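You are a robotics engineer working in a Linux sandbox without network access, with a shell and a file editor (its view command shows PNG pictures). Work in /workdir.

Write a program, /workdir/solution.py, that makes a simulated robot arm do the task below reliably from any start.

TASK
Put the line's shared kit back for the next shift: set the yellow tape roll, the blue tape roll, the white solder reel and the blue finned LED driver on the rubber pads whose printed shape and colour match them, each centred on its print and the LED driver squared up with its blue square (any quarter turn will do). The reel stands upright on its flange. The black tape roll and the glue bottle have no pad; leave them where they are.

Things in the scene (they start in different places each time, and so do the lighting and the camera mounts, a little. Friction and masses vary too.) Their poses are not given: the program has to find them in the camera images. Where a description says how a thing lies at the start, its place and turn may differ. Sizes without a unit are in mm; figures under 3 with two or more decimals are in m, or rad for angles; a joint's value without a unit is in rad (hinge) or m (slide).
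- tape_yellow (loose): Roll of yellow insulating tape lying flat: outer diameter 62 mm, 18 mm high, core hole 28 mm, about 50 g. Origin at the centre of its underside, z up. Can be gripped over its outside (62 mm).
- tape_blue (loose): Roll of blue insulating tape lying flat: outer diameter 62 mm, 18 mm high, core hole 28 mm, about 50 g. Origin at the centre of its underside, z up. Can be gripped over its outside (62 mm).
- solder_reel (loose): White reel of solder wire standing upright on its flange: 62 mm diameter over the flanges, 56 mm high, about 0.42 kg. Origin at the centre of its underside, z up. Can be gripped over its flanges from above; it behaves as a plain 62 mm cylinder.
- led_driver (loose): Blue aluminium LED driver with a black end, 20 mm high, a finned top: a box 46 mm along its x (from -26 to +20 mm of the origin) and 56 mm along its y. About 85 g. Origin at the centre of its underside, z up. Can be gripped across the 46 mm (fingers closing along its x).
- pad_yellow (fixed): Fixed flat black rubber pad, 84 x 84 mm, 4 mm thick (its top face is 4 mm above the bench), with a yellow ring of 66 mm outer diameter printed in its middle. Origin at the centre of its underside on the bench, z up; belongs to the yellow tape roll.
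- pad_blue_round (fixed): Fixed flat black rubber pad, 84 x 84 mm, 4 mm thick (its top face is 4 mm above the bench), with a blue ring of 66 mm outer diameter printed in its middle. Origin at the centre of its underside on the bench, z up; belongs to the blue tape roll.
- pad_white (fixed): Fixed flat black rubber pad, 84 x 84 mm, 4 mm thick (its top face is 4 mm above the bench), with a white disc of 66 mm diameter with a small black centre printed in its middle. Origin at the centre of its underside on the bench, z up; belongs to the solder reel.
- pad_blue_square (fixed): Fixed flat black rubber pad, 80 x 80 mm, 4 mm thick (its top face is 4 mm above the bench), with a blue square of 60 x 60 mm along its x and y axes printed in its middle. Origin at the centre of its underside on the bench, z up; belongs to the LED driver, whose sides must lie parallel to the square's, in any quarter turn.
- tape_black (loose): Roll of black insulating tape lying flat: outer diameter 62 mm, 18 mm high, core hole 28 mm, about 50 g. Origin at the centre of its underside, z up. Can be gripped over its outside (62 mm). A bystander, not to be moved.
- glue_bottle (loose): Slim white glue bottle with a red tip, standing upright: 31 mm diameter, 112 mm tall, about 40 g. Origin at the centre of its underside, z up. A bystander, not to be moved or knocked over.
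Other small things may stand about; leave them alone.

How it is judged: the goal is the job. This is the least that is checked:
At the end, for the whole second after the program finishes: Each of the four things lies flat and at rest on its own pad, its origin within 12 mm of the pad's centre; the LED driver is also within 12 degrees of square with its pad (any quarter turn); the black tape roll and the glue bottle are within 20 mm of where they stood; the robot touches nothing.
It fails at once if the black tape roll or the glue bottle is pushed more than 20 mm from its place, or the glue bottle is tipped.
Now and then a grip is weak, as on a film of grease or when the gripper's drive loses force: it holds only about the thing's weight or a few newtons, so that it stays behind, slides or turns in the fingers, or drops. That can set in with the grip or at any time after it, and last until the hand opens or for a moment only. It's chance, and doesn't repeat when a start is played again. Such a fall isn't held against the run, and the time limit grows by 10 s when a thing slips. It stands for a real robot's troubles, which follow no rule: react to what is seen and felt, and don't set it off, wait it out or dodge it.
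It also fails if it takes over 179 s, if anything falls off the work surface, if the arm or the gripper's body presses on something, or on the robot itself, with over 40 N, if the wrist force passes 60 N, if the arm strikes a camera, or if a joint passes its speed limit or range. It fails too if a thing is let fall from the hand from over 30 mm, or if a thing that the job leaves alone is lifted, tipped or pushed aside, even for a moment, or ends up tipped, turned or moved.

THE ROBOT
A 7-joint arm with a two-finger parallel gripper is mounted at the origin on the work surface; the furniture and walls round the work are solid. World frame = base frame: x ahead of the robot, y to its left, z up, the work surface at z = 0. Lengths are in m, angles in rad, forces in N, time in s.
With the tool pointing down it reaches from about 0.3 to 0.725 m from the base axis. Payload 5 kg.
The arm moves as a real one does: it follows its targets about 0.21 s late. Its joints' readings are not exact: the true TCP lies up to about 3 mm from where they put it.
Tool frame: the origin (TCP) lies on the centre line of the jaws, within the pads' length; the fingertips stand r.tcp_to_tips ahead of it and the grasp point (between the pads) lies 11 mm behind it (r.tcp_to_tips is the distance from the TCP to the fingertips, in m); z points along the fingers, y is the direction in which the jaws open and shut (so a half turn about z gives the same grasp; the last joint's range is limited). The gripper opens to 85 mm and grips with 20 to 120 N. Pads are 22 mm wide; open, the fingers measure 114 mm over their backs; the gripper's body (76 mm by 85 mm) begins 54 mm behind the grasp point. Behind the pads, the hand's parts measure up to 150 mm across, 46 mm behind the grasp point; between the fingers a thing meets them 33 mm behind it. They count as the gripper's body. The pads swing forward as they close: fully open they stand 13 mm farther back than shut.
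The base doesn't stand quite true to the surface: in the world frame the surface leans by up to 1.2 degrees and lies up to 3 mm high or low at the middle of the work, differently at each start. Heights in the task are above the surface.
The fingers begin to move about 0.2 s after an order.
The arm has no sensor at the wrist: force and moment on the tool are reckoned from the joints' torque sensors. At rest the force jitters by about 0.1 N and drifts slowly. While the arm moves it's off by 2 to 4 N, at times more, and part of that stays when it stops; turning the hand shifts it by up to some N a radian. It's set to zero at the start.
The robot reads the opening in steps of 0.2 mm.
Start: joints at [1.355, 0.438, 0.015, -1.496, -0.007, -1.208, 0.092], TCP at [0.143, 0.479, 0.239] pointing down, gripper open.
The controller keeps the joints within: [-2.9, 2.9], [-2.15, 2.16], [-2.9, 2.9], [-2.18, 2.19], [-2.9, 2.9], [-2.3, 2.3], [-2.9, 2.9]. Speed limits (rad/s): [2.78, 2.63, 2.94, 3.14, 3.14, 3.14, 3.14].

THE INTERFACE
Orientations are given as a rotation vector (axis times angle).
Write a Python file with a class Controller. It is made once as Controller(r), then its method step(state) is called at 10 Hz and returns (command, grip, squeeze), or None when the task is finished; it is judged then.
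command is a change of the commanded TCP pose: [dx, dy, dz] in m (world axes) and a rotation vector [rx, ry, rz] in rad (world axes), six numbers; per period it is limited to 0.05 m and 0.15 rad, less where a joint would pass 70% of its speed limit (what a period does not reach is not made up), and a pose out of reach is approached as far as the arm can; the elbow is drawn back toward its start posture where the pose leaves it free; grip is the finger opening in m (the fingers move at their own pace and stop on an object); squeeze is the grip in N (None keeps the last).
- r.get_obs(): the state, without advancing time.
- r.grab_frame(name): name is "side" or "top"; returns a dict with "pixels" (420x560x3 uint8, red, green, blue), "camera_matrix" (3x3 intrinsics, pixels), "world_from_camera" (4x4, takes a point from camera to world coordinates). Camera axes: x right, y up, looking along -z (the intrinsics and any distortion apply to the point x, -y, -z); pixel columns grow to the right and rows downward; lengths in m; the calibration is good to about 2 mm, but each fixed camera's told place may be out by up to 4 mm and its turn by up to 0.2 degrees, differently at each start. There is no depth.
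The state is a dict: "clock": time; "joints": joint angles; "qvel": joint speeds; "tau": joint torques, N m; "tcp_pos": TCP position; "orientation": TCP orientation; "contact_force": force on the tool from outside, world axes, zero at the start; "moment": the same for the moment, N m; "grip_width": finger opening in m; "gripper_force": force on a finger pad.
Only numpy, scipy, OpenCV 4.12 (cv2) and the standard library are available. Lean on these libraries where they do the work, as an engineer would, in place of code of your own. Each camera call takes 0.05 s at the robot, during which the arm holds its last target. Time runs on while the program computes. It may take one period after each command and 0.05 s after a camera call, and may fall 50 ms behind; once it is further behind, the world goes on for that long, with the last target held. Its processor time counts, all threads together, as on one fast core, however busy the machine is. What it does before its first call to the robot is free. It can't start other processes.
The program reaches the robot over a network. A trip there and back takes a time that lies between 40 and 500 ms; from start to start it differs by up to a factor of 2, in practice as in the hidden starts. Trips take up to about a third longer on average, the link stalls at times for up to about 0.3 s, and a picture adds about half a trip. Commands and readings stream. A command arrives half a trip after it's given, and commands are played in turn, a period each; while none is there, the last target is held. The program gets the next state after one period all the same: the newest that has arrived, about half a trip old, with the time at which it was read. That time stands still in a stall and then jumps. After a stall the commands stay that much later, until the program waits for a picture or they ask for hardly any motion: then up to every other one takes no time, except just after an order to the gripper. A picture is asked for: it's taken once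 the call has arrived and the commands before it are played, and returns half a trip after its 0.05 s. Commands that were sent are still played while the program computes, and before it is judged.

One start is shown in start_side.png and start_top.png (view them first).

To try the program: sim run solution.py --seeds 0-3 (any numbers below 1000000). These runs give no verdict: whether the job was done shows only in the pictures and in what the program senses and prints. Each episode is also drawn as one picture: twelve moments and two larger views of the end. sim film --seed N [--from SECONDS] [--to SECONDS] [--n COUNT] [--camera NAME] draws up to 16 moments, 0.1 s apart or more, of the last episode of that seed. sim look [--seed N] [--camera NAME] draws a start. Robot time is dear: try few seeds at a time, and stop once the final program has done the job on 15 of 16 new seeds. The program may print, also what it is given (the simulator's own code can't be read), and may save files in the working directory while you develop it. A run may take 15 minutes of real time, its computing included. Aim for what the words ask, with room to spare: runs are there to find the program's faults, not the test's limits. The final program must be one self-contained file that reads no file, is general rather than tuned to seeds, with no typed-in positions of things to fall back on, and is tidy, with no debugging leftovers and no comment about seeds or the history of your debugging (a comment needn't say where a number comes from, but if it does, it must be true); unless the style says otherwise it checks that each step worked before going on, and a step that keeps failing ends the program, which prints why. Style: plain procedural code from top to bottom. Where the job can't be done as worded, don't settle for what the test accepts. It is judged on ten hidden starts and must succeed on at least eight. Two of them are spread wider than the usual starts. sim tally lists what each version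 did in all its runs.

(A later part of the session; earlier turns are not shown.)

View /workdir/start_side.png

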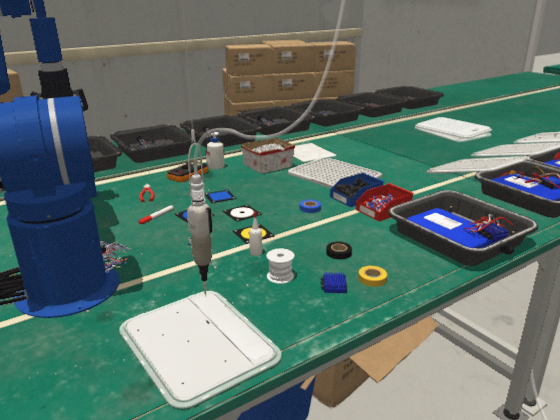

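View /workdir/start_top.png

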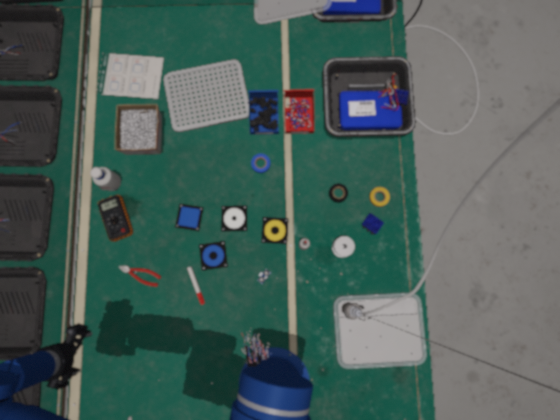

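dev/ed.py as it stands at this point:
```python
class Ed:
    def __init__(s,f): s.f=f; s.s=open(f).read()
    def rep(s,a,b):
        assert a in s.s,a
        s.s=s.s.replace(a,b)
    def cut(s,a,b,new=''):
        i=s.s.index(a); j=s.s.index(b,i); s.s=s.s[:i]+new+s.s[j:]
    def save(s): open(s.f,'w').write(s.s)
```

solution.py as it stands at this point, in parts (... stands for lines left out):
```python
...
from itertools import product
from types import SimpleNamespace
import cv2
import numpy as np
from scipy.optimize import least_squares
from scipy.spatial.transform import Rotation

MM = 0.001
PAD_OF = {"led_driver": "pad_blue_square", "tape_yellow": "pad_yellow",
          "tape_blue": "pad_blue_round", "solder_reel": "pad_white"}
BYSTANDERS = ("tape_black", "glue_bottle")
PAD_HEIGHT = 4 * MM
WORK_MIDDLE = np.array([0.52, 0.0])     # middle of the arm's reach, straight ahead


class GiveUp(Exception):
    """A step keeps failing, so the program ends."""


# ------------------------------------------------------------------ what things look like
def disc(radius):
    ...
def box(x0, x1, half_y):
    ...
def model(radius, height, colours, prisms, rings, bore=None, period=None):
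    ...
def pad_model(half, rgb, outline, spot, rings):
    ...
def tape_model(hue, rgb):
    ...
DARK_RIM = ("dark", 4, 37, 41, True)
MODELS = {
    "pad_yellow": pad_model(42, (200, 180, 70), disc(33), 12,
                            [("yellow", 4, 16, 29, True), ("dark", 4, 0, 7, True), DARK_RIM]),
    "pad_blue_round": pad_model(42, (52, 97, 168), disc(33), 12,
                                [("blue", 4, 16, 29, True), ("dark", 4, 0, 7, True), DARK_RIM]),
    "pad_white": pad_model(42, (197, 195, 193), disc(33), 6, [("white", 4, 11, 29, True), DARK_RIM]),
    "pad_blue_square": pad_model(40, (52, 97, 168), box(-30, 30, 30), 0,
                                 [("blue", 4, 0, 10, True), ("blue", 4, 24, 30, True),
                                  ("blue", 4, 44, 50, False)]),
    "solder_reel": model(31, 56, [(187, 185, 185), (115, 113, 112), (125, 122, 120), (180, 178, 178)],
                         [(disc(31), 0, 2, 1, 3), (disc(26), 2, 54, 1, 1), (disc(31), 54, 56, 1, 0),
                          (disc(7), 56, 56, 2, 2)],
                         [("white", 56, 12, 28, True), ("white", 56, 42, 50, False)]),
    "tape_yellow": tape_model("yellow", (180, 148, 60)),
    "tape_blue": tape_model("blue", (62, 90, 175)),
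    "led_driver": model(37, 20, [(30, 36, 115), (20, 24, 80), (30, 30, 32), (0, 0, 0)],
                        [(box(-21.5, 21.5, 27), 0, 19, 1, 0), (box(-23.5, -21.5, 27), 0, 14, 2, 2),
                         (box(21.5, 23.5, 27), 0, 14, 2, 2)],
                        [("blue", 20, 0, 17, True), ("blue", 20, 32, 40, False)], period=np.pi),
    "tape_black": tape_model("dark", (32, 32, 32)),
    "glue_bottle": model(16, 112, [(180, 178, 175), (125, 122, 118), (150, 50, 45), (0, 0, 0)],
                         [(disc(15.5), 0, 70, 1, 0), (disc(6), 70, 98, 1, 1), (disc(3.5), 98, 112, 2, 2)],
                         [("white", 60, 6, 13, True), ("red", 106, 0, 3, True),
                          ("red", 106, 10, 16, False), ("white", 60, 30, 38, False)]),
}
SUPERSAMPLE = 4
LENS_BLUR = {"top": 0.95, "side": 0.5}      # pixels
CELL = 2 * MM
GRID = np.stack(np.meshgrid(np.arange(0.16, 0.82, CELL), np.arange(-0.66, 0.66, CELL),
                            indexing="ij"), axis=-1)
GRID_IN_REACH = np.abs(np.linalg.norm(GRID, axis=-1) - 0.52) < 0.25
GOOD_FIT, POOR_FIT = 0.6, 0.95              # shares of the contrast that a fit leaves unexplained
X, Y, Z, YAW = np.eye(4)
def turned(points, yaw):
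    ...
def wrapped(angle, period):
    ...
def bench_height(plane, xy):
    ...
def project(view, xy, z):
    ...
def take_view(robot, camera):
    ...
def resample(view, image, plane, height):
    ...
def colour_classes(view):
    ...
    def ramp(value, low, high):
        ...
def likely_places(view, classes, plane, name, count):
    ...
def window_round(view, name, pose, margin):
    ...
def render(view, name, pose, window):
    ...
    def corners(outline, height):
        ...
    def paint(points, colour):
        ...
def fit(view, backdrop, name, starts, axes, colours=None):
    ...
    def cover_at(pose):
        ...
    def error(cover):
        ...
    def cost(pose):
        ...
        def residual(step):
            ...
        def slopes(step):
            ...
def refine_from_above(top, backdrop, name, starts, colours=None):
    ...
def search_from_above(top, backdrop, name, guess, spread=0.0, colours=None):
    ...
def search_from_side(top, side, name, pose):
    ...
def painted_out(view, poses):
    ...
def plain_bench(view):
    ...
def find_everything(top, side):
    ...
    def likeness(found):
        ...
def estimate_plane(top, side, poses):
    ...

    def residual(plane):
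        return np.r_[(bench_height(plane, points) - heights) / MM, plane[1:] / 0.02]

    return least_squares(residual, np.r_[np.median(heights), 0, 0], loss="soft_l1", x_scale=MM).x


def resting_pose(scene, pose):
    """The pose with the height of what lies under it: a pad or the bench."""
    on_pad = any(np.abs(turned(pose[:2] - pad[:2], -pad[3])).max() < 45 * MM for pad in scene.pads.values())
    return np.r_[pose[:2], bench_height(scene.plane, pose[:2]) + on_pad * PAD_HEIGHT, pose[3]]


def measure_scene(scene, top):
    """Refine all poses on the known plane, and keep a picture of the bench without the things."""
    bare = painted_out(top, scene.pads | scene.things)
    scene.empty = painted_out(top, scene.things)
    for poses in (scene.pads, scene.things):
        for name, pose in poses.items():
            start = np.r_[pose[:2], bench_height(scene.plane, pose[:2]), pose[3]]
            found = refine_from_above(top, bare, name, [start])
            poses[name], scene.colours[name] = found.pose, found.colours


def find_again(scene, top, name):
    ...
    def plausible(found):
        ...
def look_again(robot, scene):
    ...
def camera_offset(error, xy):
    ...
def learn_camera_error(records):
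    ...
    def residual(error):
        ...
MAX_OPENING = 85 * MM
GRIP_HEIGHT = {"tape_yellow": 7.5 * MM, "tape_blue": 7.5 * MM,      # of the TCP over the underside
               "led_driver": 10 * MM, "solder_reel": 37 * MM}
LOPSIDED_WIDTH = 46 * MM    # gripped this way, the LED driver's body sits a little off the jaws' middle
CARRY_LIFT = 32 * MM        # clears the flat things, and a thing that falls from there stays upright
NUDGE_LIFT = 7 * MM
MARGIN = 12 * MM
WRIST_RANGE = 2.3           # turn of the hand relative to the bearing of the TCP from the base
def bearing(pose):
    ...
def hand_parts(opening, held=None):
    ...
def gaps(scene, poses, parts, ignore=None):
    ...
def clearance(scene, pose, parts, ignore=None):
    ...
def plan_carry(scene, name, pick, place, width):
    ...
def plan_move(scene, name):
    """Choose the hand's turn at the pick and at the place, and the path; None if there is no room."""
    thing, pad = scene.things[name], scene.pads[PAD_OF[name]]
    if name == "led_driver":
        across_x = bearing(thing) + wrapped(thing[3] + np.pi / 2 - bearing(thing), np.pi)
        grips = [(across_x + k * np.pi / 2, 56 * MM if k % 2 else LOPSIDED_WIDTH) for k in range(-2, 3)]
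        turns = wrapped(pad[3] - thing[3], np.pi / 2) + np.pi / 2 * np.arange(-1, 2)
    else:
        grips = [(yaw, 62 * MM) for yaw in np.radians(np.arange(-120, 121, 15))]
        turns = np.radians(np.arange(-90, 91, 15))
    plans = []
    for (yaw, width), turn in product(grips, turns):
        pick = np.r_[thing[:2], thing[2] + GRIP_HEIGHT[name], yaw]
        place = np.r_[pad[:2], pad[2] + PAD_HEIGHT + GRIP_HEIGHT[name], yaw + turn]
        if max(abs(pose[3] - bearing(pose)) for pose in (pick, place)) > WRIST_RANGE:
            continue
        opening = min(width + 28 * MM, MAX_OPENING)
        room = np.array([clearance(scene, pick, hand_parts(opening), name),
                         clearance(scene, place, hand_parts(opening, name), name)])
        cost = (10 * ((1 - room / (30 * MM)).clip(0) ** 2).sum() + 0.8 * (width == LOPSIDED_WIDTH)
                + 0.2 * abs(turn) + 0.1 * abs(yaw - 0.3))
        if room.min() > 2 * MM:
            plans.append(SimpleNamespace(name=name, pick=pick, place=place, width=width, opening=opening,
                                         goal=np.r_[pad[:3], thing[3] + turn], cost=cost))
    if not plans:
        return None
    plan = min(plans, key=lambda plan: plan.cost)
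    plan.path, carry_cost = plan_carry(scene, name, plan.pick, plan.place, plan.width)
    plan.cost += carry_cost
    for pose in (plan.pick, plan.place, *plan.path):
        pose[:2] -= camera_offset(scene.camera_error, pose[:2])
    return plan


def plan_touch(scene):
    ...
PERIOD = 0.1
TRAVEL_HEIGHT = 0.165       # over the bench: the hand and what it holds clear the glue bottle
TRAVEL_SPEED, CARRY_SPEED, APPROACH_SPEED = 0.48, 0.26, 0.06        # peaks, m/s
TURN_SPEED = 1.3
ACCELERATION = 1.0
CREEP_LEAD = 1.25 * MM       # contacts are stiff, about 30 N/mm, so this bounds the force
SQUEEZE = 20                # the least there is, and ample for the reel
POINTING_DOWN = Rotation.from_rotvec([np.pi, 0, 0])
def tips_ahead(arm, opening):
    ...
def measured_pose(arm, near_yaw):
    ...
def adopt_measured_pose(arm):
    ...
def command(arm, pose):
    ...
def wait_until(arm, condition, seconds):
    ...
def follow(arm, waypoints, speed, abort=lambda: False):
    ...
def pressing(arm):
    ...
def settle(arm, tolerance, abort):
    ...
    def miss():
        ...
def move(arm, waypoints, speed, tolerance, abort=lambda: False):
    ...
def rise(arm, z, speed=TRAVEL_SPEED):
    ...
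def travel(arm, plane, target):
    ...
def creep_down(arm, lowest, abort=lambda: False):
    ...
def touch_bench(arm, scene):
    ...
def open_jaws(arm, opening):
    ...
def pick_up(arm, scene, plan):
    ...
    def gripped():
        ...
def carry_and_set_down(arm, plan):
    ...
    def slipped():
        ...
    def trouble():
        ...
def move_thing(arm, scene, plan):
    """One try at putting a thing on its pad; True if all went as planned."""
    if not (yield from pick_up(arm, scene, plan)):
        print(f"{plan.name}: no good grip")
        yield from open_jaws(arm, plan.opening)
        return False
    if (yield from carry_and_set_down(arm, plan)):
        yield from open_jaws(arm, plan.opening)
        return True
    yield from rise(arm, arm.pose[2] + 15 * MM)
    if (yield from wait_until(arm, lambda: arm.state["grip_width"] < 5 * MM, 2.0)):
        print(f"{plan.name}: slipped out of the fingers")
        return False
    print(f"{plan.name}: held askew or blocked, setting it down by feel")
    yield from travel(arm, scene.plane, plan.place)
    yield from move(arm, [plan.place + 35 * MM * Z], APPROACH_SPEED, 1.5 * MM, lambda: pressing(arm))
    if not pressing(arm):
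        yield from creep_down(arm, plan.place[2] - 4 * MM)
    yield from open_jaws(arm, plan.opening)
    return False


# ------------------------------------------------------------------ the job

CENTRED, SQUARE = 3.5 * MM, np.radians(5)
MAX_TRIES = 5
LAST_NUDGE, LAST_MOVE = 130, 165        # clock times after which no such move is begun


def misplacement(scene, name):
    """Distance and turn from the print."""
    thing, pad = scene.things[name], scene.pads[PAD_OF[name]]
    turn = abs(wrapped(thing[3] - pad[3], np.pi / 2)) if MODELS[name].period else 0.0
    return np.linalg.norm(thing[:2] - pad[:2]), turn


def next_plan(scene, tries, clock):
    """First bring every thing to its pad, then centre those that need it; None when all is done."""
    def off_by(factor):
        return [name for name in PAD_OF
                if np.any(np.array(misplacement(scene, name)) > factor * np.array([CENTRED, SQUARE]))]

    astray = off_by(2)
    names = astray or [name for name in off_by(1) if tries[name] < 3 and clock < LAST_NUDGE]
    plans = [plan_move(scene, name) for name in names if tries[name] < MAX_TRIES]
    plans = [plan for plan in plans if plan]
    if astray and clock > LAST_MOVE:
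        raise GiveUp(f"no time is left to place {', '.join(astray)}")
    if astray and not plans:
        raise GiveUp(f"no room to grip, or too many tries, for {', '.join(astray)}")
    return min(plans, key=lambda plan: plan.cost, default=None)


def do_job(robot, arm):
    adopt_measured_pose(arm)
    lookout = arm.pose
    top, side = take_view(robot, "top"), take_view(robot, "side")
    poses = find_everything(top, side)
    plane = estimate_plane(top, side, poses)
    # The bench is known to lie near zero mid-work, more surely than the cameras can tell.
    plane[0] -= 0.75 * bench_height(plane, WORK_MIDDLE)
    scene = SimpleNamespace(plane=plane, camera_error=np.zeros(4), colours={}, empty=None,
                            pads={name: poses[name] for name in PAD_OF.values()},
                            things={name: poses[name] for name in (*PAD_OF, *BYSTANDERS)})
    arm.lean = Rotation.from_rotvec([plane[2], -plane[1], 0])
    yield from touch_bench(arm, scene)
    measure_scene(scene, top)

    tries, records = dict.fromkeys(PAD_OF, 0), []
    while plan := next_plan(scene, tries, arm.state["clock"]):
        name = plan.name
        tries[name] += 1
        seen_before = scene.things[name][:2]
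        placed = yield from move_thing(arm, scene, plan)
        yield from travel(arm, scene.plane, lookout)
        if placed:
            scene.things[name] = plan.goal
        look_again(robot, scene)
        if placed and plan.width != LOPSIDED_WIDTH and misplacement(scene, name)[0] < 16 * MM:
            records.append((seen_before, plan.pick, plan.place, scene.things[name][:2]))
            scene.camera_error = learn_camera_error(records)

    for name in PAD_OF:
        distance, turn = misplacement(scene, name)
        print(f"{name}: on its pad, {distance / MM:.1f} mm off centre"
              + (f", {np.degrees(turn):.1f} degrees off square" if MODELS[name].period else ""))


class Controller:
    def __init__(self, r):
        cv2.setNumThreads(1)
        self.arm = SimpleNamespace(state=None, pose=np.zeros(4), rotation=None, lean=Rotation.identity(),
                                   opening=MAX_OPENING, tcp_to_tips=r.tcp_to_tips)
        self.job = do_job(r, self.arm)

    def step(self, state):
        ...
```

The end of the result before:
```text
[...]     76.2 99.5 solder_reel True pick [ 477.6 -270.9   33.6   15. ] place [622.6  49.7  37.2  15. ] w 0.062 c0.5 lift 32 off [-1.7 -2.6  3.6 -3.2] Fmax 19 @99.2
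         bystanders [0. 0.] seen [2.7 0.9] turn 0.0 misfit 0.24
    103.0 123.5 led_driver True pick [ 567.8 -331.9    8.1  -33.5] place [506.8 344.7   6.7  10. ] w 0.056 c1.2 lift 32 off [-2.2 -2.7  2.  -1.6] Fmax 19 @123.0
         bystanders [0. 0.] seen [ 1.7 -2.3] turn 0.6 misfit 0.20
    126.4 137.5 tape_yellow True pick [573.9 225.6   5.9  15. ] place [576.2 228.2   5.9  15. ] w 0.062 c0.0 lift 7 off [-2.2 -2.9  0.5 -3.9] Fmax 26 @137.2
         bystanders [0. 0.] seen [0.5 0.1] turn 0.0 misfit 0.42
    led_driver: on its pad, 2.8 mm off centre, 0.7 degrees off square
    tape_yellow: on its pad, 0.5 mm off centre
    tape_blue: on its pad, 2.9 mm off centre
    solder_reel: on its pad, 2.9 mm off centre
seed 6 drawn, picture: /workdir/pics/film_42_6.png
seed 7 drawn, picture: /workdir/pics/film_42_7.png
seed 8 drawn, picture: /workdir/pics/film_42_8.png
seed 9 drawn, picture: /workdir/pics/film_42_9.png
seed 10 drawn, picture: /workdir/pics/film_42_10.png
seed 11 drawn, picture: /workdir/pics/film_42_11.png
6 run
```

```bash
cd /workdir; python3 - <<'E'
import sys; sys.path.insert(0,'dev')
from ed import Ed
e=Ed('solution.py')
e.cut("def resting_pose","def measure_scene",'''def over_pad(scene, points):
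    """Whether any of the points lies over a pad or just beside one."""
    return any((np.abs(turned(points - pad[:2], -pad[3])).max(axis=-1) < 45 * MM).any()
               for pad in scene.pads.values())


def resting_pose(scene, pose):
    """The pose with the height of what lies under it: a pad or the bench."""
    height = bench_height(scene.plane, pose[:2]) + over_pad(scene, pose[:2]) * PAD_HEIGHT
    return np.r_[pose[:2], height, pose[3]]


''')
e.rep('''        pick = np.r_[thing[:2], thing[2] + GRIP_HEIGHT[name], yaw]
        place = np.r_[pad[:2], pad[2] + PAD_HEIGHT + GRIP_HEIGHT[name], yaw + turn]
''','''        fingertips = np.vstack([box(-13 * MM, 13 * MM, width / 2 + out * MM) for out in (0, 10, 20)])
        step_up = over_pad(scene, thing[:2] + turned(fingertips, yaw)) and not over_pad(scene, thing[:2])
        grip_height = GRIP_HEIGHT[name] + step_up * PAD_HEIGHT
        pick = np.r_[thing[:2], thing[2] + grip_height, yaw]
        place = np.r_[pad[:2], pad[2] + PAD_HEIGHT + grip_height, yaw + turn]
''')
e.rep("+ 0.2 * abs(turn) + 0.1","+ 0.5 * step_up + 0.2 * abs(turn) + 0.1")
e.cut("MAX_TRIES = 5","def misplacement",'''MAX_TRIES = 5
TIME_LIMIT, TIME_PER_SLIP = 179, 10
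TIME_TO_MOVE, TIME_TO_CENTRE = 18, 48       # centring is optional, so it leaves time to mend a mishap


''')
e.cut("def next_plan","def do_job",'''def next_plan(scene, tries, time_left):
    """First bring every thing to its pad, then centre those that need it; None when all is done."""
    def off_by(factor):
        return [name for name in PAD_OF
                if np.any(np.array(misplacement(scene, name)) > factor * np.array([CENTRED, SQUARE]))]

    def best_plan(names, most_tries):
        plans = [plan_move(scene, name) for name in names if tries[name] < most_tries]
        return min(filter(None, plans), key=lambda plan: plan.cost, default=None)

    astray = off_by(2)
    if not astray:
        return best_plan(off_by(1), 3) if time_left > TIME_TO_CENTRE else None
    if time_left < TIME_TO_MOVE:
        raise GiveUp(f"no time is left to place {', '.join(astray)}")
    plan = best_plan(off_by(4), MAX_TRIES) or best_plan(astray, MAX_TRIES)
    if not plan:
        raise GiveUp(f"no room to grip, or too many tries, for {', '.join(astray)}")
    return plan


''')
e.rep('next_plan(scene, tries, arm.state["clock"])','next_plan(scene, tries, arm.deadline - arm.state["clock"])')
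e.rep('''        print(f"{plan.name}: slipped out of the fingers")
''','''        print(f"{plan.name}: slipped out of the fingers")
        arm.deadline += TIME_PER_SLIP
''')
e.rep("opening=MAX_OPENING, tcp_to_tips=r.tcp_to_tips)","opening=MAX_OPENING, tcp_to_tips=r.tcp_to_tips, deadline=TIME_LIMIT)")
e.rep("TIME_LIMIT, TIME_PER_SLIP = 179, 10\n","")
e.rep("PAD_HEIGHT = 4 * MM\n","PAD_HEIGHT = 4 * MM\nTIME_LIMIT, TIME_PER_SLIP = 179, 10\n")
e.save()
E
cat solution.py; awk 'length>112' solution.py
```

View /workdir/pics/film_42_11.png

```text
"""Put the tape rolls, the solder reel and the LED driver on their matching pads.

The top camera gives the places of things, the side camera the lean of the bench and one slow
touch its height. Things are then moved one at a time, with a fresh look after each move.

A pose is (x, y, z, yaw), in m and rad. Functions that move the arm are generators that yield
one command per control period.
"""
from itertools import product
from types import SimpleNamespace

import cv2
import numpy as np
from scipy.optimize import least_squares
from scipy.spatial.transform import Rotation

MM = 0.001
PAD_OF = {"led_driver": "pad_blue_square", "tape_yellow": "pad_yellow",
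          "tape_blue": "pad_blue_round", "solder_reel": "pad_white"}
BYSTANDERS = ("tape_black", "glue_bottle")
PAD_HEIGHT = 4 * MM
TIME_LIMIT, TIME_PER_SLIP = 179, 10
WORK_MIDDLE = np.array([0.52, 0.0])     # middle of the arm's reach, straight ahead


class GiveUp(Exception):
    """A step keeps failing, so the program ends."""


# ------------------------------------------------------------------ what things look like

def disc(radius):
    angles = np.linspace(0, 2 * np.pi, 32, endpoint=False)
    return radius * np.c_[np.cos(angles), np.sin(angles)]


def box(x0, x1, half_y):
    return np.array([[x0, -half_y], [x1, -half_y], [x1, half_y], [x0, half_y]], float)


def model(radius, height, colours, prisms, rings, bore=None, period=None):
    """Describe a thing; lengths are given in mm.

    colours: four rough RGB values.
    prisms:  (outline, bottom, top, colour of the wall, colour of the top).
    rings:   (colour class, height, inner radius, outer radius, expected there?), for the search.
    bore:    radius of a through hole.
    period:  turn after which its outline looks the same again; None for round things.
    """
    return SimpleNamespace(radius=radius * MM, height=height * MM, colours=np.array(colours, float),
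                           prisms=prisms, rings=[*rings, ("green", 0, 62, 72, True)],
                           bore=bore, period=period)


def pad_model(half, rgb, outline, spot, rings):
    screws = [(disc(4) + (half - 7) * np.array(corner), 4, 4, 2, 2)
              for corner in product((-1, 1), repeat=2)]
    prisms = [(box(-half, half, half), 0, 4, 1, 1), (outline, 4, 4, 0, 0), *screws]
    if spot:
        prisms.append((disc(spot), 4, 4, 1, 1))
    return model(half, 4, [rgb, (38, 38, 38), (120, 120, 120), (0, 0, 0)], prisms, rings,
                 period=np.pi / 2)


def tape_model(hue, rgb):
    return model(31, 18, [rgb, 0.6 * np.array(rgb), (140, 115, 90), (95, 78, 55)],
                 [(disc(30), 0, 18, 1, 0), (disc(19), 18, 18, 2, 2), (disc(16), 18, 18, 3, 3)],
                 [(hue, 18, 21, 27, True), (hue, 18, 0, 13, False), (hue, 18, 38, 43, False)],
                 bore=16)


DARK_RIM = ("dark", 4, 37, 41, True)
MODELS = {
    "pad_yellow": pad_model(42, (200, 180, 70), disc(33), 12,
                            [("yellow", 4, 16, 29, True), ("dark", 4, 0, 7, True), DARK_RIM]),
    "pad_blue_round": pad_model(42, (52, 97, 168), disc(33), 12,
                                [("blue", 4, 16, 29, True), ("dark", 4, 0, 7, True), DARK_RIM]),
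    "pad_white": pad_model(42, (197, 195, 193), disc(33), 6, [("white", 4, 11, 29, True), DARK_RIM]),
    "pad_blue_square": pad_model(40, (52, 97, 168), box(-30, 30, 30), 0,
                                 [("blue", 4, 0, 10, True), ("blue", 4, 24, 30, True),
                                  ("blue", 4, 44, 50, False)]),
    "solder_reel": model(31, 56, [(187, 185, 185), (115, 113, 112), (125, 122, 120), (180, 178, 178)],
                         [(disc(31), 0, 2, 1, 3), (disc(26), 2, 54, 1, 1), (disc(31), 54, 56, 1, 0),
                          (disc(7), 56, 56, 2, 2)],
                         [("white", 56, 12, 28, True), ("white", 56, 42, 50, False)]),
    "tape_yellow": tape_model("yellow", (180, 148, 60)),
    "tape_blue": tape_model("blue", (62, 90, 175)),
    "led_driver": model(37, 20, [(30, 36, 115), (20, 24, 80), (30, 30, 32), (0, 0, 0)],
                        [(box(-21.5, 21.5, 27), 0, 19, 1, 0), (box(-23.5, -21.5, 27), 0, 14, 2, 2),
                         (box(21.5, 23.5, 27), 0, 14, 2, 2)],
                        [("blue", 20, 0, 17, True), ("blue", 20, 32, 40, False)], period=np.pi),
    "tape_black": tape_model("dark", (32, 32, 32)),
    "glue_bottle": model(16, 112, [(180, 178, 175), (125, 122, 118), (150, 50, 45), (0, 0, 0)],
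                         [(disc(15.5), 0, 70, 1, 0), (disc(6), 70, 98, 1, 1), (disc(3.5), 98, 112, 2, 2)],
                         [("white", 60, 6, 13, True), ("red", 106, 0, 3, True),
                          ("red", 106, 10, 16, False), ("white", 60, 30, 38, False)]),
}


# ------------------------------------------------------------------ vision

SUPERSAMPLE = 4
LENS_BLUR = {"top": 0.95, "side": 0.5}      # pixels
CELL = 2 * MM
GRID = np.stack(np.meshgrid(np.arange(0.16, 0.82, CELL), np.arange(-0.66, 0.66, CELL),
                            indexing="ij"), axis=-1)
GRID_IN_REACH = np.abs(np.linalg.norm(GRID, axis=-1) - 0.52) < 0.25
GOOD_FIT, POOR_FIT = 0.6, 0.95              # shares of the contrast that a fit leaves unexplained
X, Y, Z, YAW = np.eye(4)


def turned(points, yaw):
    c, s = np.cos(yaw), np.sin(yaw)
    return points @ np.array([[c, s], [-s, c]])


def wrapped(angle, period):
    return (angle + period / 2) % period - period / 2


def bench_height(plane, xy):
    return plane[0] + xy @ plane[1:]


def project(view, xy, z):
    points = np.concatenate([xy, np.broadcast_to(z, xy.shape[:-1])[..., None]], axis=-1)
    uvw = (points - view.eye) @ view.matrix.T
    return uvw[..., :2] / uvw[..., 2:]


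def take_view(robot, camera):
    frame = robot.grab_frame(camera)
    mount = np.asarray(frame["world_from_camera"])
    view = SimpleNamespace(pixels=frame["pixels"], eye=mount[:3, 3], blur=LENS_BLUR[camera],
                           matrix=frame["camera_matrix"] @ np.diag([1, -1, -1]) @ mount[:3, :3].T)
    bench = resample(view, view.pixels, np.zeros(3), 0)[GRID_IN_REACH][::20]
    view.bench_rgb = np.median(bench[bench[:, 1] > 1.3 * bench[:, 0]], axis=0)
    view.brightness = view.bench_rgb[1] / 96
    return view


def resample(view, image, plane, height):
    """The image as a map over GRID, true for what lies at this height above the bench."""
    uv = project(view, GRID, bench_height(plane, GRID) + height).astype(np.float32)
    return cv2.remap(image, uv, None, cv2.INTER_LINEAR)


def colour_classes(view):
    """How much each pixel belongs to each colour class, from 0 to 1."""
    r, g, b = cv2.split(view.pixels.astype(np.float32) / np.float32(view.brightness))
    total = r + g + b + 20

    def ramp(value, low, high):
        return np.clip((value - low) / (high - low), 0, 1)

    blue = ramp((b - np.maximum(r, g)) / total, 0.03, 0.12)
    yellow = ramp((np.minimum(r, g) - b) / total, 0.07, 0.14)
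    darkest = np.minimum(np.minimum(r, g), b)
    return {"blue": blue, "yellow": yellow,
            "green": ramp((g - r) / total, 0.03, 0.1) * (1 - blue),
            "white": ramp(darkest, 55, 95) * ramp(darkest / total, 0.22, 0.27),
            "dark": ramp(g, 90, 62) * ramp((g - r) / total, 0.2, 0.12),
            "red": ramp((r - np.maximum(g, b)) / total, 0.02, 0.07) * (1 - yellow)}


def likely_places(view, classes, plane, name, count):
    """The best few (score, pose) at which the thing's pattern of colour rings shows."""
    score = GRID_IN_REACH.astype(np.float32)
    for hue, height, inner, outer, expected in MODELS[name].rings:
        steps = np.arange(-outer // 2, outer // 2 + 2) * CELL / MM
        steps = steps[np.abs(steps) <= outer]
        radius = np.hypot(*np.meshgrid(steps, steps))
        ring = ((radius >= inner) & (radius <= outer)).astype(np.float32)
        share = cv2.filter2D(resample(view, classes[hue], plane, height * MM), -1, ring / ring.sum())
        score *= share if expected else 1 - share
    places = []
    for _ in range(count):
        _, best, _, (col, row) = cv2.minMaxLoc(score)
        places.append((best, np.r_[GRID[row, col], bench_height(plane, GRID[row, col]), 0]))
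        cv2.circle(score, (col, row), int(45 * MM / CELL), 0, -1)
    return places


def window_round(view, name, pose, margin):
    """Rows and columns of the picture that hold the thing and a margin round it."""
    shape = MODELS[name]
    rim = pose[:2] + disc(shape.radius * (1.42 if name in PAD_OF.values() else 1) + margin)
    uv = np.vstack([project(view, rim, pose[2] + z) for z in (-margin / 2, shape.height + margin / 2)])
    size = np.array(view.pixels.shape[1::-1])
    low = np.clip(uv.min(axis=0).astype(int), 0, size - 4)
    high = np.clip(uv.max(axis=0).astype(int) + 2, low + 4, size)
    return slice(low[1], high[1]), slice(low[0], high[0])


def render(view, name, pose, window):
    """Share of each pixel of the window that each of the model's four colours covers."""
    rows, cols = window
    size = (cols.stop - cols.start, rows.stop - rows.start)
    canvas = np.zeros((size[1] * SUPERSAMPLE, size[0] * SUPERSAMPLE, 4), np.uint8)
    inks = 255 * np.eye(5, 4)

    def corners(outline, height):
        uv = project(view, pose[:2] + turned(outline * MM, pose[3]), pose[2] + height * MM)
        return ((uv - (cols.start, rows.start) + 0.5) * SUPERSAMPLE - 0.5).astype(np.float32)

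    def paint(points, colour):
        hull = np.round(cv2.convexHull(points) * 16).astype(np.int32)
        cv2.fillConvexPoly(canvas, hull, inks[colour].tolist(), shift=4)

    shape = MODELS[name]
    toward_eye = turned(view.eye[:2] - pose[:2], -pose[3])
    low_and_far_first = sorted(shape.prisms, key=lambda p: (p[1], round(p[0].mean(axis=0) @ toward_eye, 3)))
    for outline, bottom, top, wall_colour, top_colour in low_and_far_first:
        lid = corners(outline, top)
        if top > bottom:
            paint(np.vstack([lid, corners(outline, bottom)]), wall_colour)
        paint(lid, top_colour)
    if shape.bore:
        area, through = cv2.intersectConvexConvex(corners(disc(shape.bore), 0),
                                                  corners(disc(shape.bore), shape.height / MM))
        if area > 1:
            paint(through, 4)
    cover = cv2.resize(canvas, size, interpolation=cv2.INTER_AREA).astype(np.float32) / 255
    return cv2.GaussianBlur(cover, (0, 0), view.blur)


def fit(view, backdrop, name, starts, axes, colours=None):
    """Fit the model, drawn over the backdrop, to the picture.

    The best of the starts is refined along the axes (steps in pose) and in colour. The result
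    has the pose, the colours, the misfit (the share of the contrast with the backdrop that is left
    unexplained) and off_colour (by what share the main colour differs from the expected one).
    """
    starts, axes = np.array(starts), np.array(axes)
    window = window_round(view, name, starts.mean(axis=0), np.ptp(starts[:, :3], axis=0).max() / 2 + 12 * MM)
    seen = view.pixels[window].reshape(-1, 3).astype(np.float32)
    behind = backdrop[window].reshape(-1, 3).astype(np.float32)
    usual = MODELS[name].colours * view.brightness if colours is None else colours
    colours, scale = usual, 25 * view.brightness

    def cover_at(pose):
        return render(view, name, pose, window).reshape(-1, 4)

    def error(cover):
        return seen - cover @ colours - (1 - cover.sum(axis=1, keepdims=True)) * behind

    def cost(pose):
        return np.log1p((error(cover_at(pose)) / scale) ** 2).sum()

    pose = min(starts, key=cost)
    for _ in range(2):
        cover = cover_at(pose)
        weighted = cover / (1 + (error(cover) ** 2).mean(axis=1, keepdims=True) / (2 * scale) ** 2)
        colours = colours + np.linalg.solve(weighted.T @ cover + 2 * np.eye(4),
                                            weighted.T @ error(cover) + 2 * (usual - colours))

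        def residual(step):
            return error(cover_at(pose + step @ axes)).ravel()

        def slopes(step):
            return np.stack([residual(step + d) - residual(step - d) for d in np.eye(len(axes))], axis=1) / 2

        pose = pose + least_squares(residual, np.zeros(len(axes)), slopes, loss="cauchy", f_scale=scale,
                                    x_scale=3.0, max_nfev=7).x @ axes
    cover = cover_at(pose)
    inside = cover.sum(axis=1) > 0.05
    misfit = np.linalg.norm(error(cover)[inside]) / (np.linalg.norm((seen - behind)[inside]) + 1)
    return SimpleNamespace(pose=pose, colours=colours, misfit=misfit if inside.any() else 1.0,
                           off_colour=np.abs(colours[0] - usual[0]).max() / max(usual[0].max(), 100))


def refine_from_above(top, backdrop, name, starts, colours=None):
    axes = [MM * X, MM * Y] + ([0.03 * YAW] if MODELS[name].period else [])
    return fit(top, backdrop, name, starts, axes, colours)


def search_from_above(top, backdrop, name, guess, spread=0.0, colours=None):
    """Fit place and turn, searching up to the spread round the guess."""
    period = MODELS[name].period
    shifts = np.linspace(-spread, spread, 1 + 2 * round(spread / (10 * MM)))
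    yaws = np.arange(0, period, np.pi / 10) if period else [0]
    starts = [np.r_[guess[:3] + (dx, dy, 0), yaw] for dx, dy, yaw in product(shifts, shifts, yaws)]
    return refine_from_above(top, backdrop, name, starts, colours)


def search_from_side(top, side, name, pose):
    """Fit the height along the top camera's line of sight, allowing for sideways miscalibration."""
    ray = top.eye - pose[:3]
    up = MM * np.r_[ray / ray[2], 0]
    across = np.cross(side.eye - pose[:3], (0, 0, 1))
    across = MM * np.r_[across / np.linalg.norm(across), 0]
    starts = [pose + a * up + b * across for a, b in product(range(-20, 21, 4), range(-12, 13, 6))]
    return fit(side, plain_bench(side), name, starts, [up, across])


def painted_out(view, poses):
    """The picture with these things replaced by what surrounds them."""
    mask = np.zeros(view.pixels.shape[:2], np.uint8)
    for name, pose in poses.items():
        window = window_round(view, name, pose, 10 * MM)
        mask[window] |= render(view, name, pose, window).sum(axis=2) > 0.02
    mask = cv2.morphologyEx(mask, cv2.MORPH_CLOSE, np.ones((13, 13), np.uint8))
    return cv2.inpaint(view.pixels, cv2.dilate(mask, np.ones((3, 3), np.uint8)), 3, cv2.INPAINT_TELEA)


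def plain_bench(view):
    return np.broadcast_to(view.bench_rgb, view.pixels.shape)


def find_everything(top, side):
    """Rough poses of all pads and things, taking the bench for level."""
    def likeness(found):
        return max(1 - found.misfit, 0.05) * np.exp(-(found.off_colour / 0.5) ** 2)

    classes, poses = colour_classes(top), {}
    for name in MODELS:
        places = [(score, pose) for score, pose in likely_places(top, classes, np.zeros(3), name, 6)
                  if all(np.linalg.norm(pose[:2] - other[:2]) > 45 * MM for other in poses.values())]
        best = 0.002
        for score, pose in places:
            if score < best:
< truncated lines 322-504 >
...d's turn at the pick and at the place, and the path; None if there is no room."""
    thing, pad = scene.things[name], scene.pads[PAD_OF[name]]
    if name == "led_driver":
        across_x = bearing(thing) + wrapped(thing[3] + np.pi / 2 - bearing(thing), np.pi)
        grips = [(across_x + k * np.pi / 2, 56 * MM if k % 2 else LOPSIDED_WIDTH) for k in range(-2, 3)]
        turns = wrapped(pad[3] - thing[3], np.pi / 2) + np.pi / 2 * np.arange(-1, 2)
    else:
        grips = [(yaw, 62 * MM) for yaw in np.radians(np.arange(-120, 121, 15))]
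        turns = np.radians(np.arange(-90, 91, 15))
    plans = []
    for (yaw, width), turn in product(grips, turns):
        fingertips = np.vstack([box(-13 * MM, 13 * MM, width / 2 + out * MM) for out in (0, 10, 20)])
        step_up = over_pad(scene, thing[:2] + turned(fingertips, yaw)) and not over_pad(scene, thing[:2])
        grip_height = GRIP_HEIGHT[name] + step_up * PAD_HEIGHT
        pick = np.r_[thing[:2], thing[2] + grip_height, yaw]
        place = np.r_[pad[:2], pad[2] + PAD_HEIGHT + grip_height, yaw + turn]
        if max(abs(pose[3] - bearing(pose)) for pose in (pick, place)) > WRIST_RANGE:
            continue
        opening = min(width + 28 * MM, MAX_OPENING)
        room = np.array([clearance(scene, pick, hand_parts(opening), name),
                         clearance(scene, place, hand_parts(opening, name), name)])
        cost = (10 * ((1 - room / (30 * MM)).clip(0) ** 2).sum() + 0.8 * (width == LOPSIDED_WIDTH)
                + 0.5 * step_up + 0.2 * abs(turn) + 0.1 * abs(yaw - 0.3))
        if room.min() > 2 * MM:
            plans.append(SimpleNamespace(name=name, pick=pick, place=place, width=width, opening=opening,
                                         goal=np.r_[pad[:3], thing[3] + turn], cost=cost))
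    if not plans:
        return None
    plan = min(plans, key=lambda plan: plan.cost)
    plan.path, carry_cost = plan_carry(scene, name, plan.pick, plan.place, plan.width)
    plan.cost += carry_cost
    for pose in (plan.pick, plan.place, *plan.path):
        pose[:2] -= camera_offset(scene.camera_error, pose[:2])
    return plan


def plan_touch(scene):
    """A pose over the middle of the pad that has the most room and is nearest the work's middle."""
    poses = [np.r_[pad[:2], bench_height(scene.plane, pad[:2]), yaw]
             for pad in scene.pads.values() for yaw in np.radians([-45, 0, 45, 90])]
    middle = np.mean([pose[:2] for pose in (scene.pads | scene.things).values()], axis=0)
    return max(poses, key=lambda pose: 10 * min(clearance(scene, pose, hand_parts(0)), 40 * MM)
               - np.linalg.norm(pose[:2] - middle) - 0.01 * abs(pose[3] - bearing(pose)))


# ------------------------------------------------------------------ motion

PERIOD = 0.1
TRAVEL_HEIGHT = 0.165       # over the bench: the hand and what it holds clear the glue bottle
TRAVEL_SPEED, CARRY_SPEED, APPROACH_SPEED = 0.48, 0.26, 0.06        # peaks, m/s
TURN_SPEED = 1.3
ACCELERATION = 1.0
CREEP_LEAD = 1.25 * MM       # contacts are stiff, about 30 N/mm, so this bounds the force
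SQUEEZE = 20                # the least there is, and ample for the reel
POINTING_DOWN = Rotation.from_rotvec([np.pi, 0, 0])


def tips_ahead(arm, opening):
    """Distance from the TCP to the fingertips, which draw back as the jaws open."""
    return arm.tcp_to_tips - np.interp(opening / MM, [0, 30, 46, 62, 85], [0, 0.5, 2, 5.2, 12.4]) * MM


def measured_pose(arm, near_yaw):
    x_axis = Rotation.from_rotvec(arm.state["orientation"]).apply([1, 0, 0])
    yaw = near_yaw + wrapped(np.arctan2(x_axis[1], x_axis[0]) - near_yaw, 2 * np.pi)
    return np.r_[arm.state["tcp_pos"], yaw]


def adopt_measured_pose(arm):
    arm.pose = measured_pose(arm, arm.pose[3])
    arm.rotation = Rotation.from_rotvec(arm.state["orientation"])


def command(arm, pose):
    """Spend one period sending the target to a pose, with the tool square to the bench."""
    rotation = arm.lean * Rotation.from_rotvec([0, 0, pose[3]]) * POINTING_DOWN
    change = np.r_[pose[:3] - arm.pose[:3], (rotation * arm.rotation.inv()).as_rotvec()]
    arm.pose, arm.rotation = pose, rotation
    yield change, arm.opening, SQUEEZE


def wait_until(arm, condition, seconds):
    for _ in range(round(seconds / PERIOD)):
        if condition():
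            return True
        yield from command(arm, arm.pose)
    return condition()


def follow(arm, waypoints, speed, abort=lambda: False):
    """Run smoothly through the waypoints; False if it was aborted."""
    path = np.vstack([arm.pose, waypoints])
    steps = np.diff(path, axis=0)
    lengths = np.linalg.norm(steps[:, :3], axis=1)
    times = np.r_[0, np.cumsum(np.maximum(lengths / speed, np.abs(steps[:, 3]) / TURN_SPEED) + 1e-9)]
    duration = max(1.5 * times[-1], np.sqrt(6 * lengths.sum() / ACCELERATION))
    for u in np.linspace(0, 1, int(duration / PERIOD) + 2)[1:]:
        if abort():
            return False
        along = times[-1] * u * u * (3 - 2 * u)
        yield from command(arm, np.array([np.interp(along, times, column) for column in path.T]))
    return True


def pressing(arm):
    return np.linalg.norm(arm.state["contact_force"]) > 16


def settle(arm, tolerance, abort):
    """Wait until the readings reach the target, making up any shortfall; False if aborted."""
    target = arm.pose

    def miss():
        return np.linalg.norm((measured_pose(arm, target[3]) - target) * (1, 1, 1, 0.06))

    for attempt in range(3):
        if attempt:
            if pressing(arm):
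                return False
            adopt_measured_pose(arm)
            yield from follow(arm, [target], CARRY_SPEED)
        if (yield from wait_until(arm, lambda: miss() < tolerance or abort(), 2.0)):
            return not abort()
    if miss() > tolerance + 6 * MM:
        raise GiveUp(f"the arm cannot reach {np.round(target, 3)}")
    return True


def move(arm, waypoints, speed, tolerance, abort=lambda: False):
    """Follow the waypoints and wait for the arm to arrive; False if aborted."""
    return (yield from follow(arm, waypoints, speed, abort)) and (yield from settle(arm, tolerance, abort))


def rise(arm, z, speed=TRAVEL_SPEED):
    yield from follow(arm, [np.r_[arm.pose[:2], max(z, arm.pose[2]), arm.pose[3]]], speed)


def travel(arm, plane, target):
    """Go up, then round the base to above the target, clear of everything on the bench."""
    yield from rise(arm, bench_height(plane, arm.pose[:2]) + TRAVEL_HEIGHT)
    height = max(target[2], bench_height(plane, target[:2]) + TRAVEL_HEIGHT)
    angle, reach, z, yaw = np.linspace(
        [bearing(arm.pose), np.linalg.norm(arm.pose[:2]), arm.pose[2], arm.pose[3]],
        [bearing(target), np.linalg.norm(target[:2]), height, target[3]], 20).T
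    path = np.c_[reach * np.cos(angle), reach * np.sin(angle), z, yaw]
    if not (yield from move(arm, path, TRAVEL_SPEED, 8 * MM)):
        raise GiveUp("the arm has run into something")


def creep_down(arm, lowest, abort=lambda: False):
    """Go down, never far ahead of the readings, whatever the link's delay; True on contact."""
    sag = np.clip(arm.state["tcp_pos"][2] - arm.pose[2], 0, 0.6 * MM)
    free_forces = [arm.state["contact_force"][2]]
    while arm.pose[2] > lowest and not abort():
        force = arm.state["contact_force"][2]
        if force > np.median(free_forces) + 6:
            yield from command(arm, arm.pose + MM * Z)
            return True
        free_forces.append(force)
        allowed = arm.pose[2] - (arm.state["tcp_pos"][2] - sag - CREEP_LEAD)
        yield from command(arm, arm.pose - np.clip(allowed, 0.03 * MM, 0.4 * MM) * Z)
    return False


def touch_bench(arm, scene):
    """Touch a pad with shut fingers and set the plane's height by it."""
    over = plan_touch(scene) + (PAD_HEIGHT + arm.tcp_to_tips) * Z
    arm.opening = 0.0
    yield from travel(arm, scene.plane, over)
    free = yield from move(arm, [over + 7 * MM * Z], CARRY_SPEED, 1.5 * MM, lambda: pressing(arm))
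    if not (free and (yield from creep_down(arm, over[2] - 12 * MM))):
        raise GiveUp("no pad was felt where the cameras show one")
    scene.plane[0] += arm.state["tcp_pos"][2] - over[2]
    yield from rise(arm, bench_height(scene.plane, over[:2]) + TRAVEL_HEIGHT)


def open_jaws(arm, opening):
    arm.opening = opening
    if not (yield from wait_until(arm, lambda: arm.state["grip_width"] > opening - 3 * MM, 4.0)):
        raise GiveUp("the gripper does not open")


def pick_up(arm, scene, plan):
    """Go down round the thing and grip it; True if the grip has the right width and force."""
    def gripped():
        return arm.state["gripper_force"] > SQUEEZE / 4 and abs(arm.state["grip_width"] - plan.width) < 4 * MM

    arm.opening = plan.opening
    yield from travel(arm, scene.plane, plan.pick)
    tips_at_top = MODELS[plan.name].height - GRIP_HEIGHT[plan.name] + tips_ahead(arm, plan.opening)
    for height, speed in ((tips_at_top + 8 * MM, CARRY_SPEED), (-1.5 * MM, APPROACH_SPEED)):
        if not (yield from move(arm, [plan.pick + height * Z], speed, 2 * MM, lambda: pressing(arm))):
            return False
    # The pads swing forward as they close and would drag the thing into the bench: rise meanwhile.
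    for gap in (12, 5, 4, 3, 2, 1, 0, -1, -2, -3):
        arm.opening = plan.width + gap * MM
        yield from command(arm, arm.pose + 0.3 * MM * Z)
    arm.opening = 0.0
    return (yield from wait_until(arm, gripped, 2.0))


def carry_and_set_down(arm, plan):
    """Take the gripped thing to its pad; False if the grip changed or the way was blocked."""
    def slipped():
        return arm.state["grip_width"] < plan.width - 7 * MM

    def trouble():
        return slipped() or pressing(arm)

    if not ((yield from move(arm, plan.path[:1], CARRY_SPEED, 3 * MM, slipped))
            and (yield from move(arm, plan.path, CARRY_SPEED, 5 * MM, trouble))):
        return False
    # Creep from where shut fingertips could meet the thing's top, as it may slide or fall out.
    above = plan.place + (MODELS[plan.name].height - GRIP_HEIGHT[plan.name] + arm.tcp_to_tips + MM) * Z
    if above[2] > arm.pose[2] or (yield from move(arm, [above], CARRY_SPEED / 2, 1.5 * MM, trouble)):
        yield from creep_down(arm, plan.place[2] - 4 * MM, slipped)
    return not slipped()


def move_thing(arm, scene, plan):
    """One try at putting a thing on its pad; True if all went as planned."""
    if not (yield from pick_up(arm, scene, plan)):
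        print(f"{plan.name}: no good grip")
        yield from open_jaws(arm, plan.opening)
        return False
    if (yield from carry_and_set_down(arm, plan)):
        yield from open_jaws(arm, plan.opening)
        return True
    yield from rise(arm, arm.pose[2] + 15 * MM)
    if (yield from wait_until(arm, lambda: arm.state["grip_width"] < 5 * MM, 2.0)):
        print(f"{plan.name}: slipped out of the fingers")
        arm.deadline += TIME_PER_SLIP
        return False
    print(f"{plan.name}: held askew or blocked, setting it down by feel")
    yield from travel(arm, scene.plane, plan.place)
    yield from move(arm, [plan.place + 35 * MM * Z], APPROACH_SPEED, 1.5 * MM, lambda: pressing(arm))
    if not pressing(arm):
        yield from creep_down(arm, plan.place[2] - 4 * MM)
    yield from open_jaws(arm, plan.opening)
    return False


# ------------------------------------------------------------------ the job

CENTRED, SQUARE = 3.5 * MM, np.radians(5)
MAX_TRIES = 5
TIME_TO_MOVE, TIME_TO_CENTRE = 18, 48       # centring is optional, so it leaves time to mend a mishap


def misplacement(scene, name):
    """Distance and turn from the print."""
    thing, pad = scene.things[name], scene.pads[PAD_OF[name]]
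    turn = abs(wrapped(thing[3] - pad[3], np.pi / 2)) if MODELS[name].period else 0.0
    return np.linalg.norm(thing[:2] - pad[:2]), turn


def next_plan(scene, tries, time_left):
    """First bring every thing to its pad, then centre those that need it; None when all is done."""
    def off_by(factor):
        return [name for name in PAD_OF
                if np.any(np.array(misplacement(scene, name)) > factor * np.array([CENTRED, SQUARE]))]

    def best_plan(names, most_tries):
        plans = [plan_move(scene, name) for name in names if tries[name] < most_tries]
        return min(filter(None, plans), key=lambda plan: plan.cost, default=None)

    astray = off_by(2)
    if not astray:
        return best_plan(off_by(1), 3) if time_left > TIME_TO_CENTRE else None
    if time_left < TIME_TO_MOVE:
        raise GiveUp(f"no time is left to place {', '.join(astray)}")
    plan = best_plan(off_by(4), MAX_TRIES) or best_plan(astray, MAX_TRIES)
    if not plan:
        raise GiveUp(f"no room to grip, or too many tries, for {', '.join(astray)}")
    return plan


def do_job(robot, arm):
    adopt_measured_pose(arm)
    lookout = arm.pose
    top, side = take_view(robot, "top"), take_view(robot, "side")
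    poses = find_everything(top, side)
    plane = estimate_plane(top, side, poses)
    # The bench is known to lie near zero mid-work, more surely than the cameras can tell.
    plane[0] -= 0.75 * bench_height(plane, WORK_MIDDLE)
    scene = SimpleNamespace(plane=plane, camera_error=np.zeros(4), colours={}, empty=None,
                            pads={name: poses[name] for name in PAD_OF.values()},
                            things={name: poses[name] for name in (*PAD_OF, *BYSTANDERS)})
    arm.lean = Rotation.from_rotvec([plane[2], -plane[1], 0])
    yield from touch_bench(arm, scene)
    measure_scene(scene, top)

    tries, records = dict.fromkeys(PAD_OF, 0), []
    while plan := next_plan(scene, tries, arm.deadline - arm.state["clock"]):
        name = plan.name
        tries[name] += 1
        seen_before = scene.things[name][:2]
        placed = yield from move_thing(arm, scene, plan)
        yield from travel(arm, scene.plane, lookout)
        if placed:
            scene.things[name] = plan.goal
        look_again(robot, scene)
        if placed and plan.width != LOPSIDED_WIDTH and misplacement(scene, name)[0] < 16 * MM:
            records.append((seen_before, plan.pick, plan.place, scene.things[name][:2]))
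            scene.camera_error = learn_camera_error(records)

    for name in PAD_OF:
        distance, turn = misplacement(scene, name)
        print(f"{name}: on its pad, {distance / MM:.1f} mm off centre"
              + (f", {np.degrees(turn):.1f} degrees off square" if MODELS[name].period else ""))


class Controller:
    def __init__(self, r):
        cv2.setNumThreads(1)
        self.arm = SimpleNamespace(state=None, pose=np.zeros(4), rotation=None, lean=Rotation.identity(),
                                   opening=MAX_OPENING, tcp_to_tips=r.tcp_to_tips, deadline=TIME_LIMIT)
        self.job = do_job(r, self.arm)

    def step(self, state):
        self.arm.state = state
        try:
            return next(self.job, None)
        except GiveUp as reason:
            print(f"Stopped: {reason}")
            return None
```

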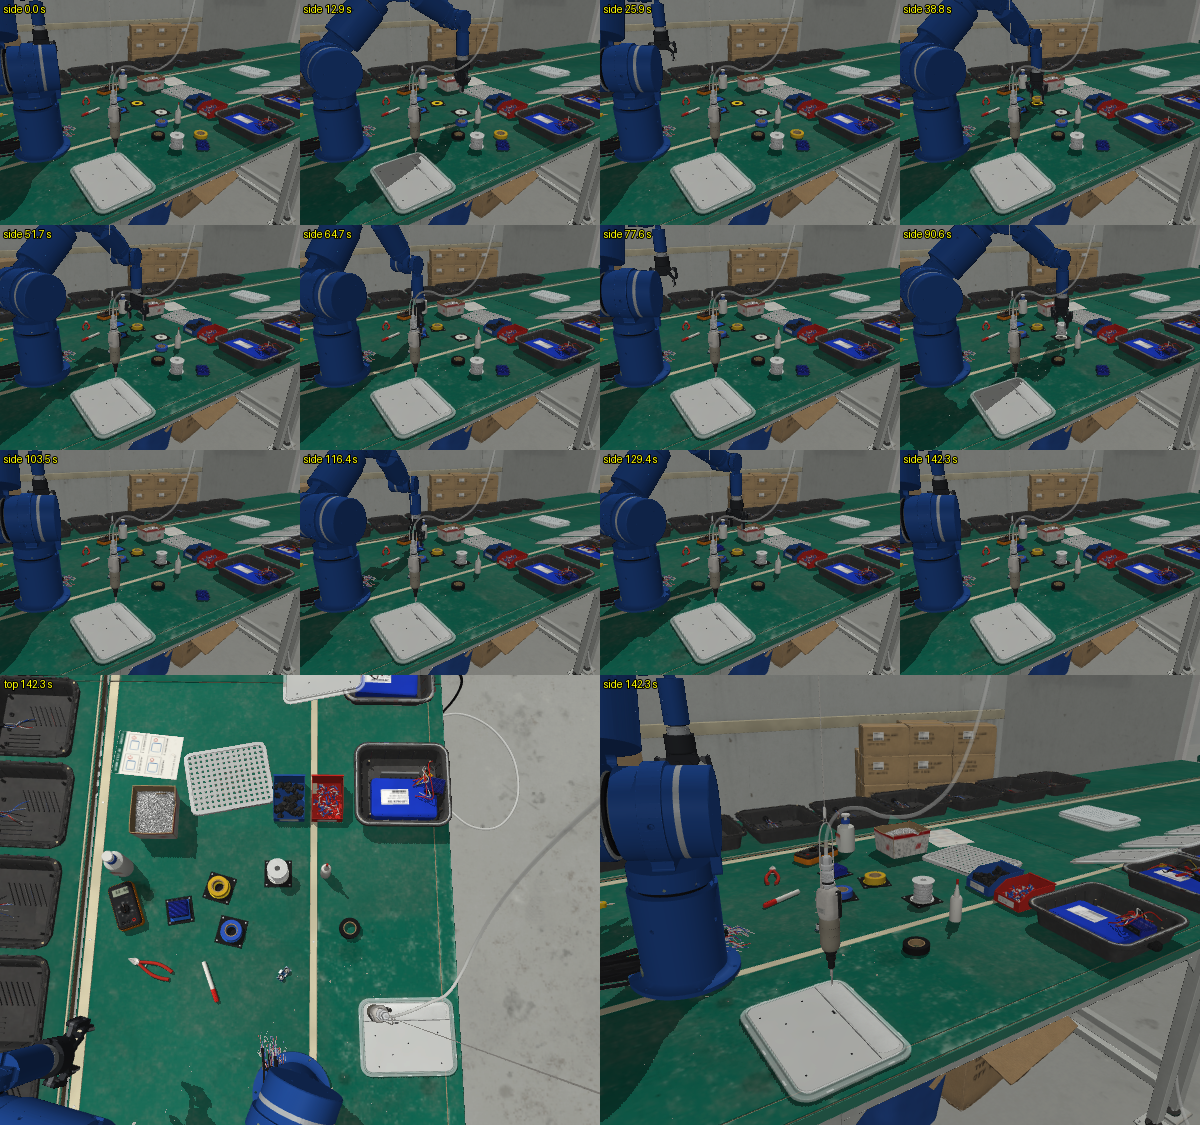

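```bash
cd /workdir; cat solution.py > dev/reach.py; cat >> dev/reach.py <<'E'

def do_job(robot,arm):
    adopt_measured_pose(arm)
    yield from travel(arm,np.zeros(3),np.array([.7,.15,0,.3]))
    for z in (.17,.03):
        yield from move(arm,[np.array([.7,.15,z,.3])],.2,2*MM)
        for r in (.735,.75,.77):
            yield from follow(arm,[np.array([r*.978,r*.2095,z,.3])],.1); yield from wait_until(arm,lambda:False,.8)
            print(z,r,np.linalg.norm(arm.state['tcp_pos'][:2]).round(4),arm.state['tcp_pos'][2].round(4),arm.state['joints'].round(2))
        adopt_measured_pose(arm)
        yield from move(arm,[np.array([.7,.15,z,.3])],.2,2*MM)
E
sim run dev/reach.py --seeds 3
cat > dev/fz.py <<'E'
import sys,glob,pickle,time; sys.path.insert(0,'/workdir')
import numpy as np, solution as S
from types import SimpleNamespace as N
print('contact above plan.place, per run')
for f in sorted(glob.glob('dev/runs/*.pkl'))[-6:]:
    D=pickle.load(open(f,'rb')); c=[j for j,n,r in D['ev'] if n=='creep_down' and r!='in'][1:]; o=[]
    sc=[N(**s[2]) for s in D['scenes']][-1]
    for j in c:
        p=D['log'][j-1][3]['tcp_pos']; n=min(S.PAD_OF,key=lambda n:np.linalg.norm(sc.pads[S.PAD_OF[n]][:2]-p[:2]))
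        o.append(1e3*(p[2]-sc.pads[S.PAD_OF[n]][2]-.004-S.GRIP_HEIGHT[n]))
    print(np.round(o,1))
rng=np.random.default_rng(0); fail=0; lifts=[]; t=time.time(); rooms=[]
for k in range(150):
    P={}
    for n in S.MODELS:
        while 1:
            p=np.r_[rng.uniform(.33,.73),rng.uniform(0,.42) if 'pad' in n else rng.uniform(-.44,.1),0,rng.uniform(0,6)]
            R=lambda m:.058 if 'pad' in m else S.MODELS[m].radius
            if .36<np.hypot(*p[:2])<.73 and all(np.linalg.norm(p[:2]-q[:2])>R(n)+R(m)+.015 for m,q in P.items()): P[n]=p;break
    sc=N(plane=np.zeros(3),camera_error=np.zeros(4),pads={n:P[n] for n in S.PAD_OF.values()},things={n:P[n] for n in (*S.PAD_OF,*S.BYSTANDERS)})
    try:
        while pl:=S.next_plan(sc,dict.fromkeys(S.PAD_OF,0),100):
            lifts.append(pl.path[0,2]-pl.pick[2]); sc.things[pl.name]=pl.goal+.004*S.Z
    except S.GiveUp as e: fail+=1; n=str(e).split('for ')[1].split(',')[0]; print(e,{m:round(1e3*min(np.linalg.norm(q[:2]-P[x][:2]) for x in(n,S.PAD_OF[n]))) for m,q in sc.things.items() if m!=n})
print(fail,np.histogram(lifts,[0,.034,.05,.1,.2])[0],(time.time()-t)/600)
E
OMP_NUM_THREADS=1 python3 dev/fz.py
```

```text
seed 3: ran (20.32 s)
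  peaks (forces smoothed over 0.04 s; joint_speed as a share of its limit): {'wrist_N': 1.75, 'joint_speed': 0.67}
  printed:
    0.17 0.735 0.7361 0.1719 [ 0.2   1.12  0.35 -0.37 -0.32 -1.67  0.03]
    0.17 0.75 0.7473 0.1687 [ 0.09  1.12  0.87 -0.39 -0.78 -1.76  0.09]
    0.17 0.77 0.7585 0.1637 [-0.04  1.21  1.58 -0.44 -1.42 -1.91  0.11]
    0.03 0.735 0.7348 0.029 [ 0.33  1.61  0.45  0.37 -0.47 -1.87 -0.14]
    0.03 0.75 0.7508 0.0315 [ 0.3   1.55  0.4   0.21 -0.41 -1.79 -0.09]
    0.03 0.77 0.7638 0.0231 [ 0.12  1.32  0.75 -0.35 -0.72 -1.57  0.08]
seed 3 drawn, picture: /workdir/pics/film_43_3.png
1 run
contact above plan.place, per run
[-2.6 -1.6 -1.7 -0.7]
[-1.5  1.2 -1.9 -0.8]
[ 1.2  1.  -0.8  1.7  0.5]
[ 1.2 -0.4 -0.2  1.  -1.1]
[-2.6 -2.  -2.3  1.2  1.  -1.9]
[1.4 1.9 0.6 1.7 0.8]
0 [553  21  24   2] 0.07090436617533366
```

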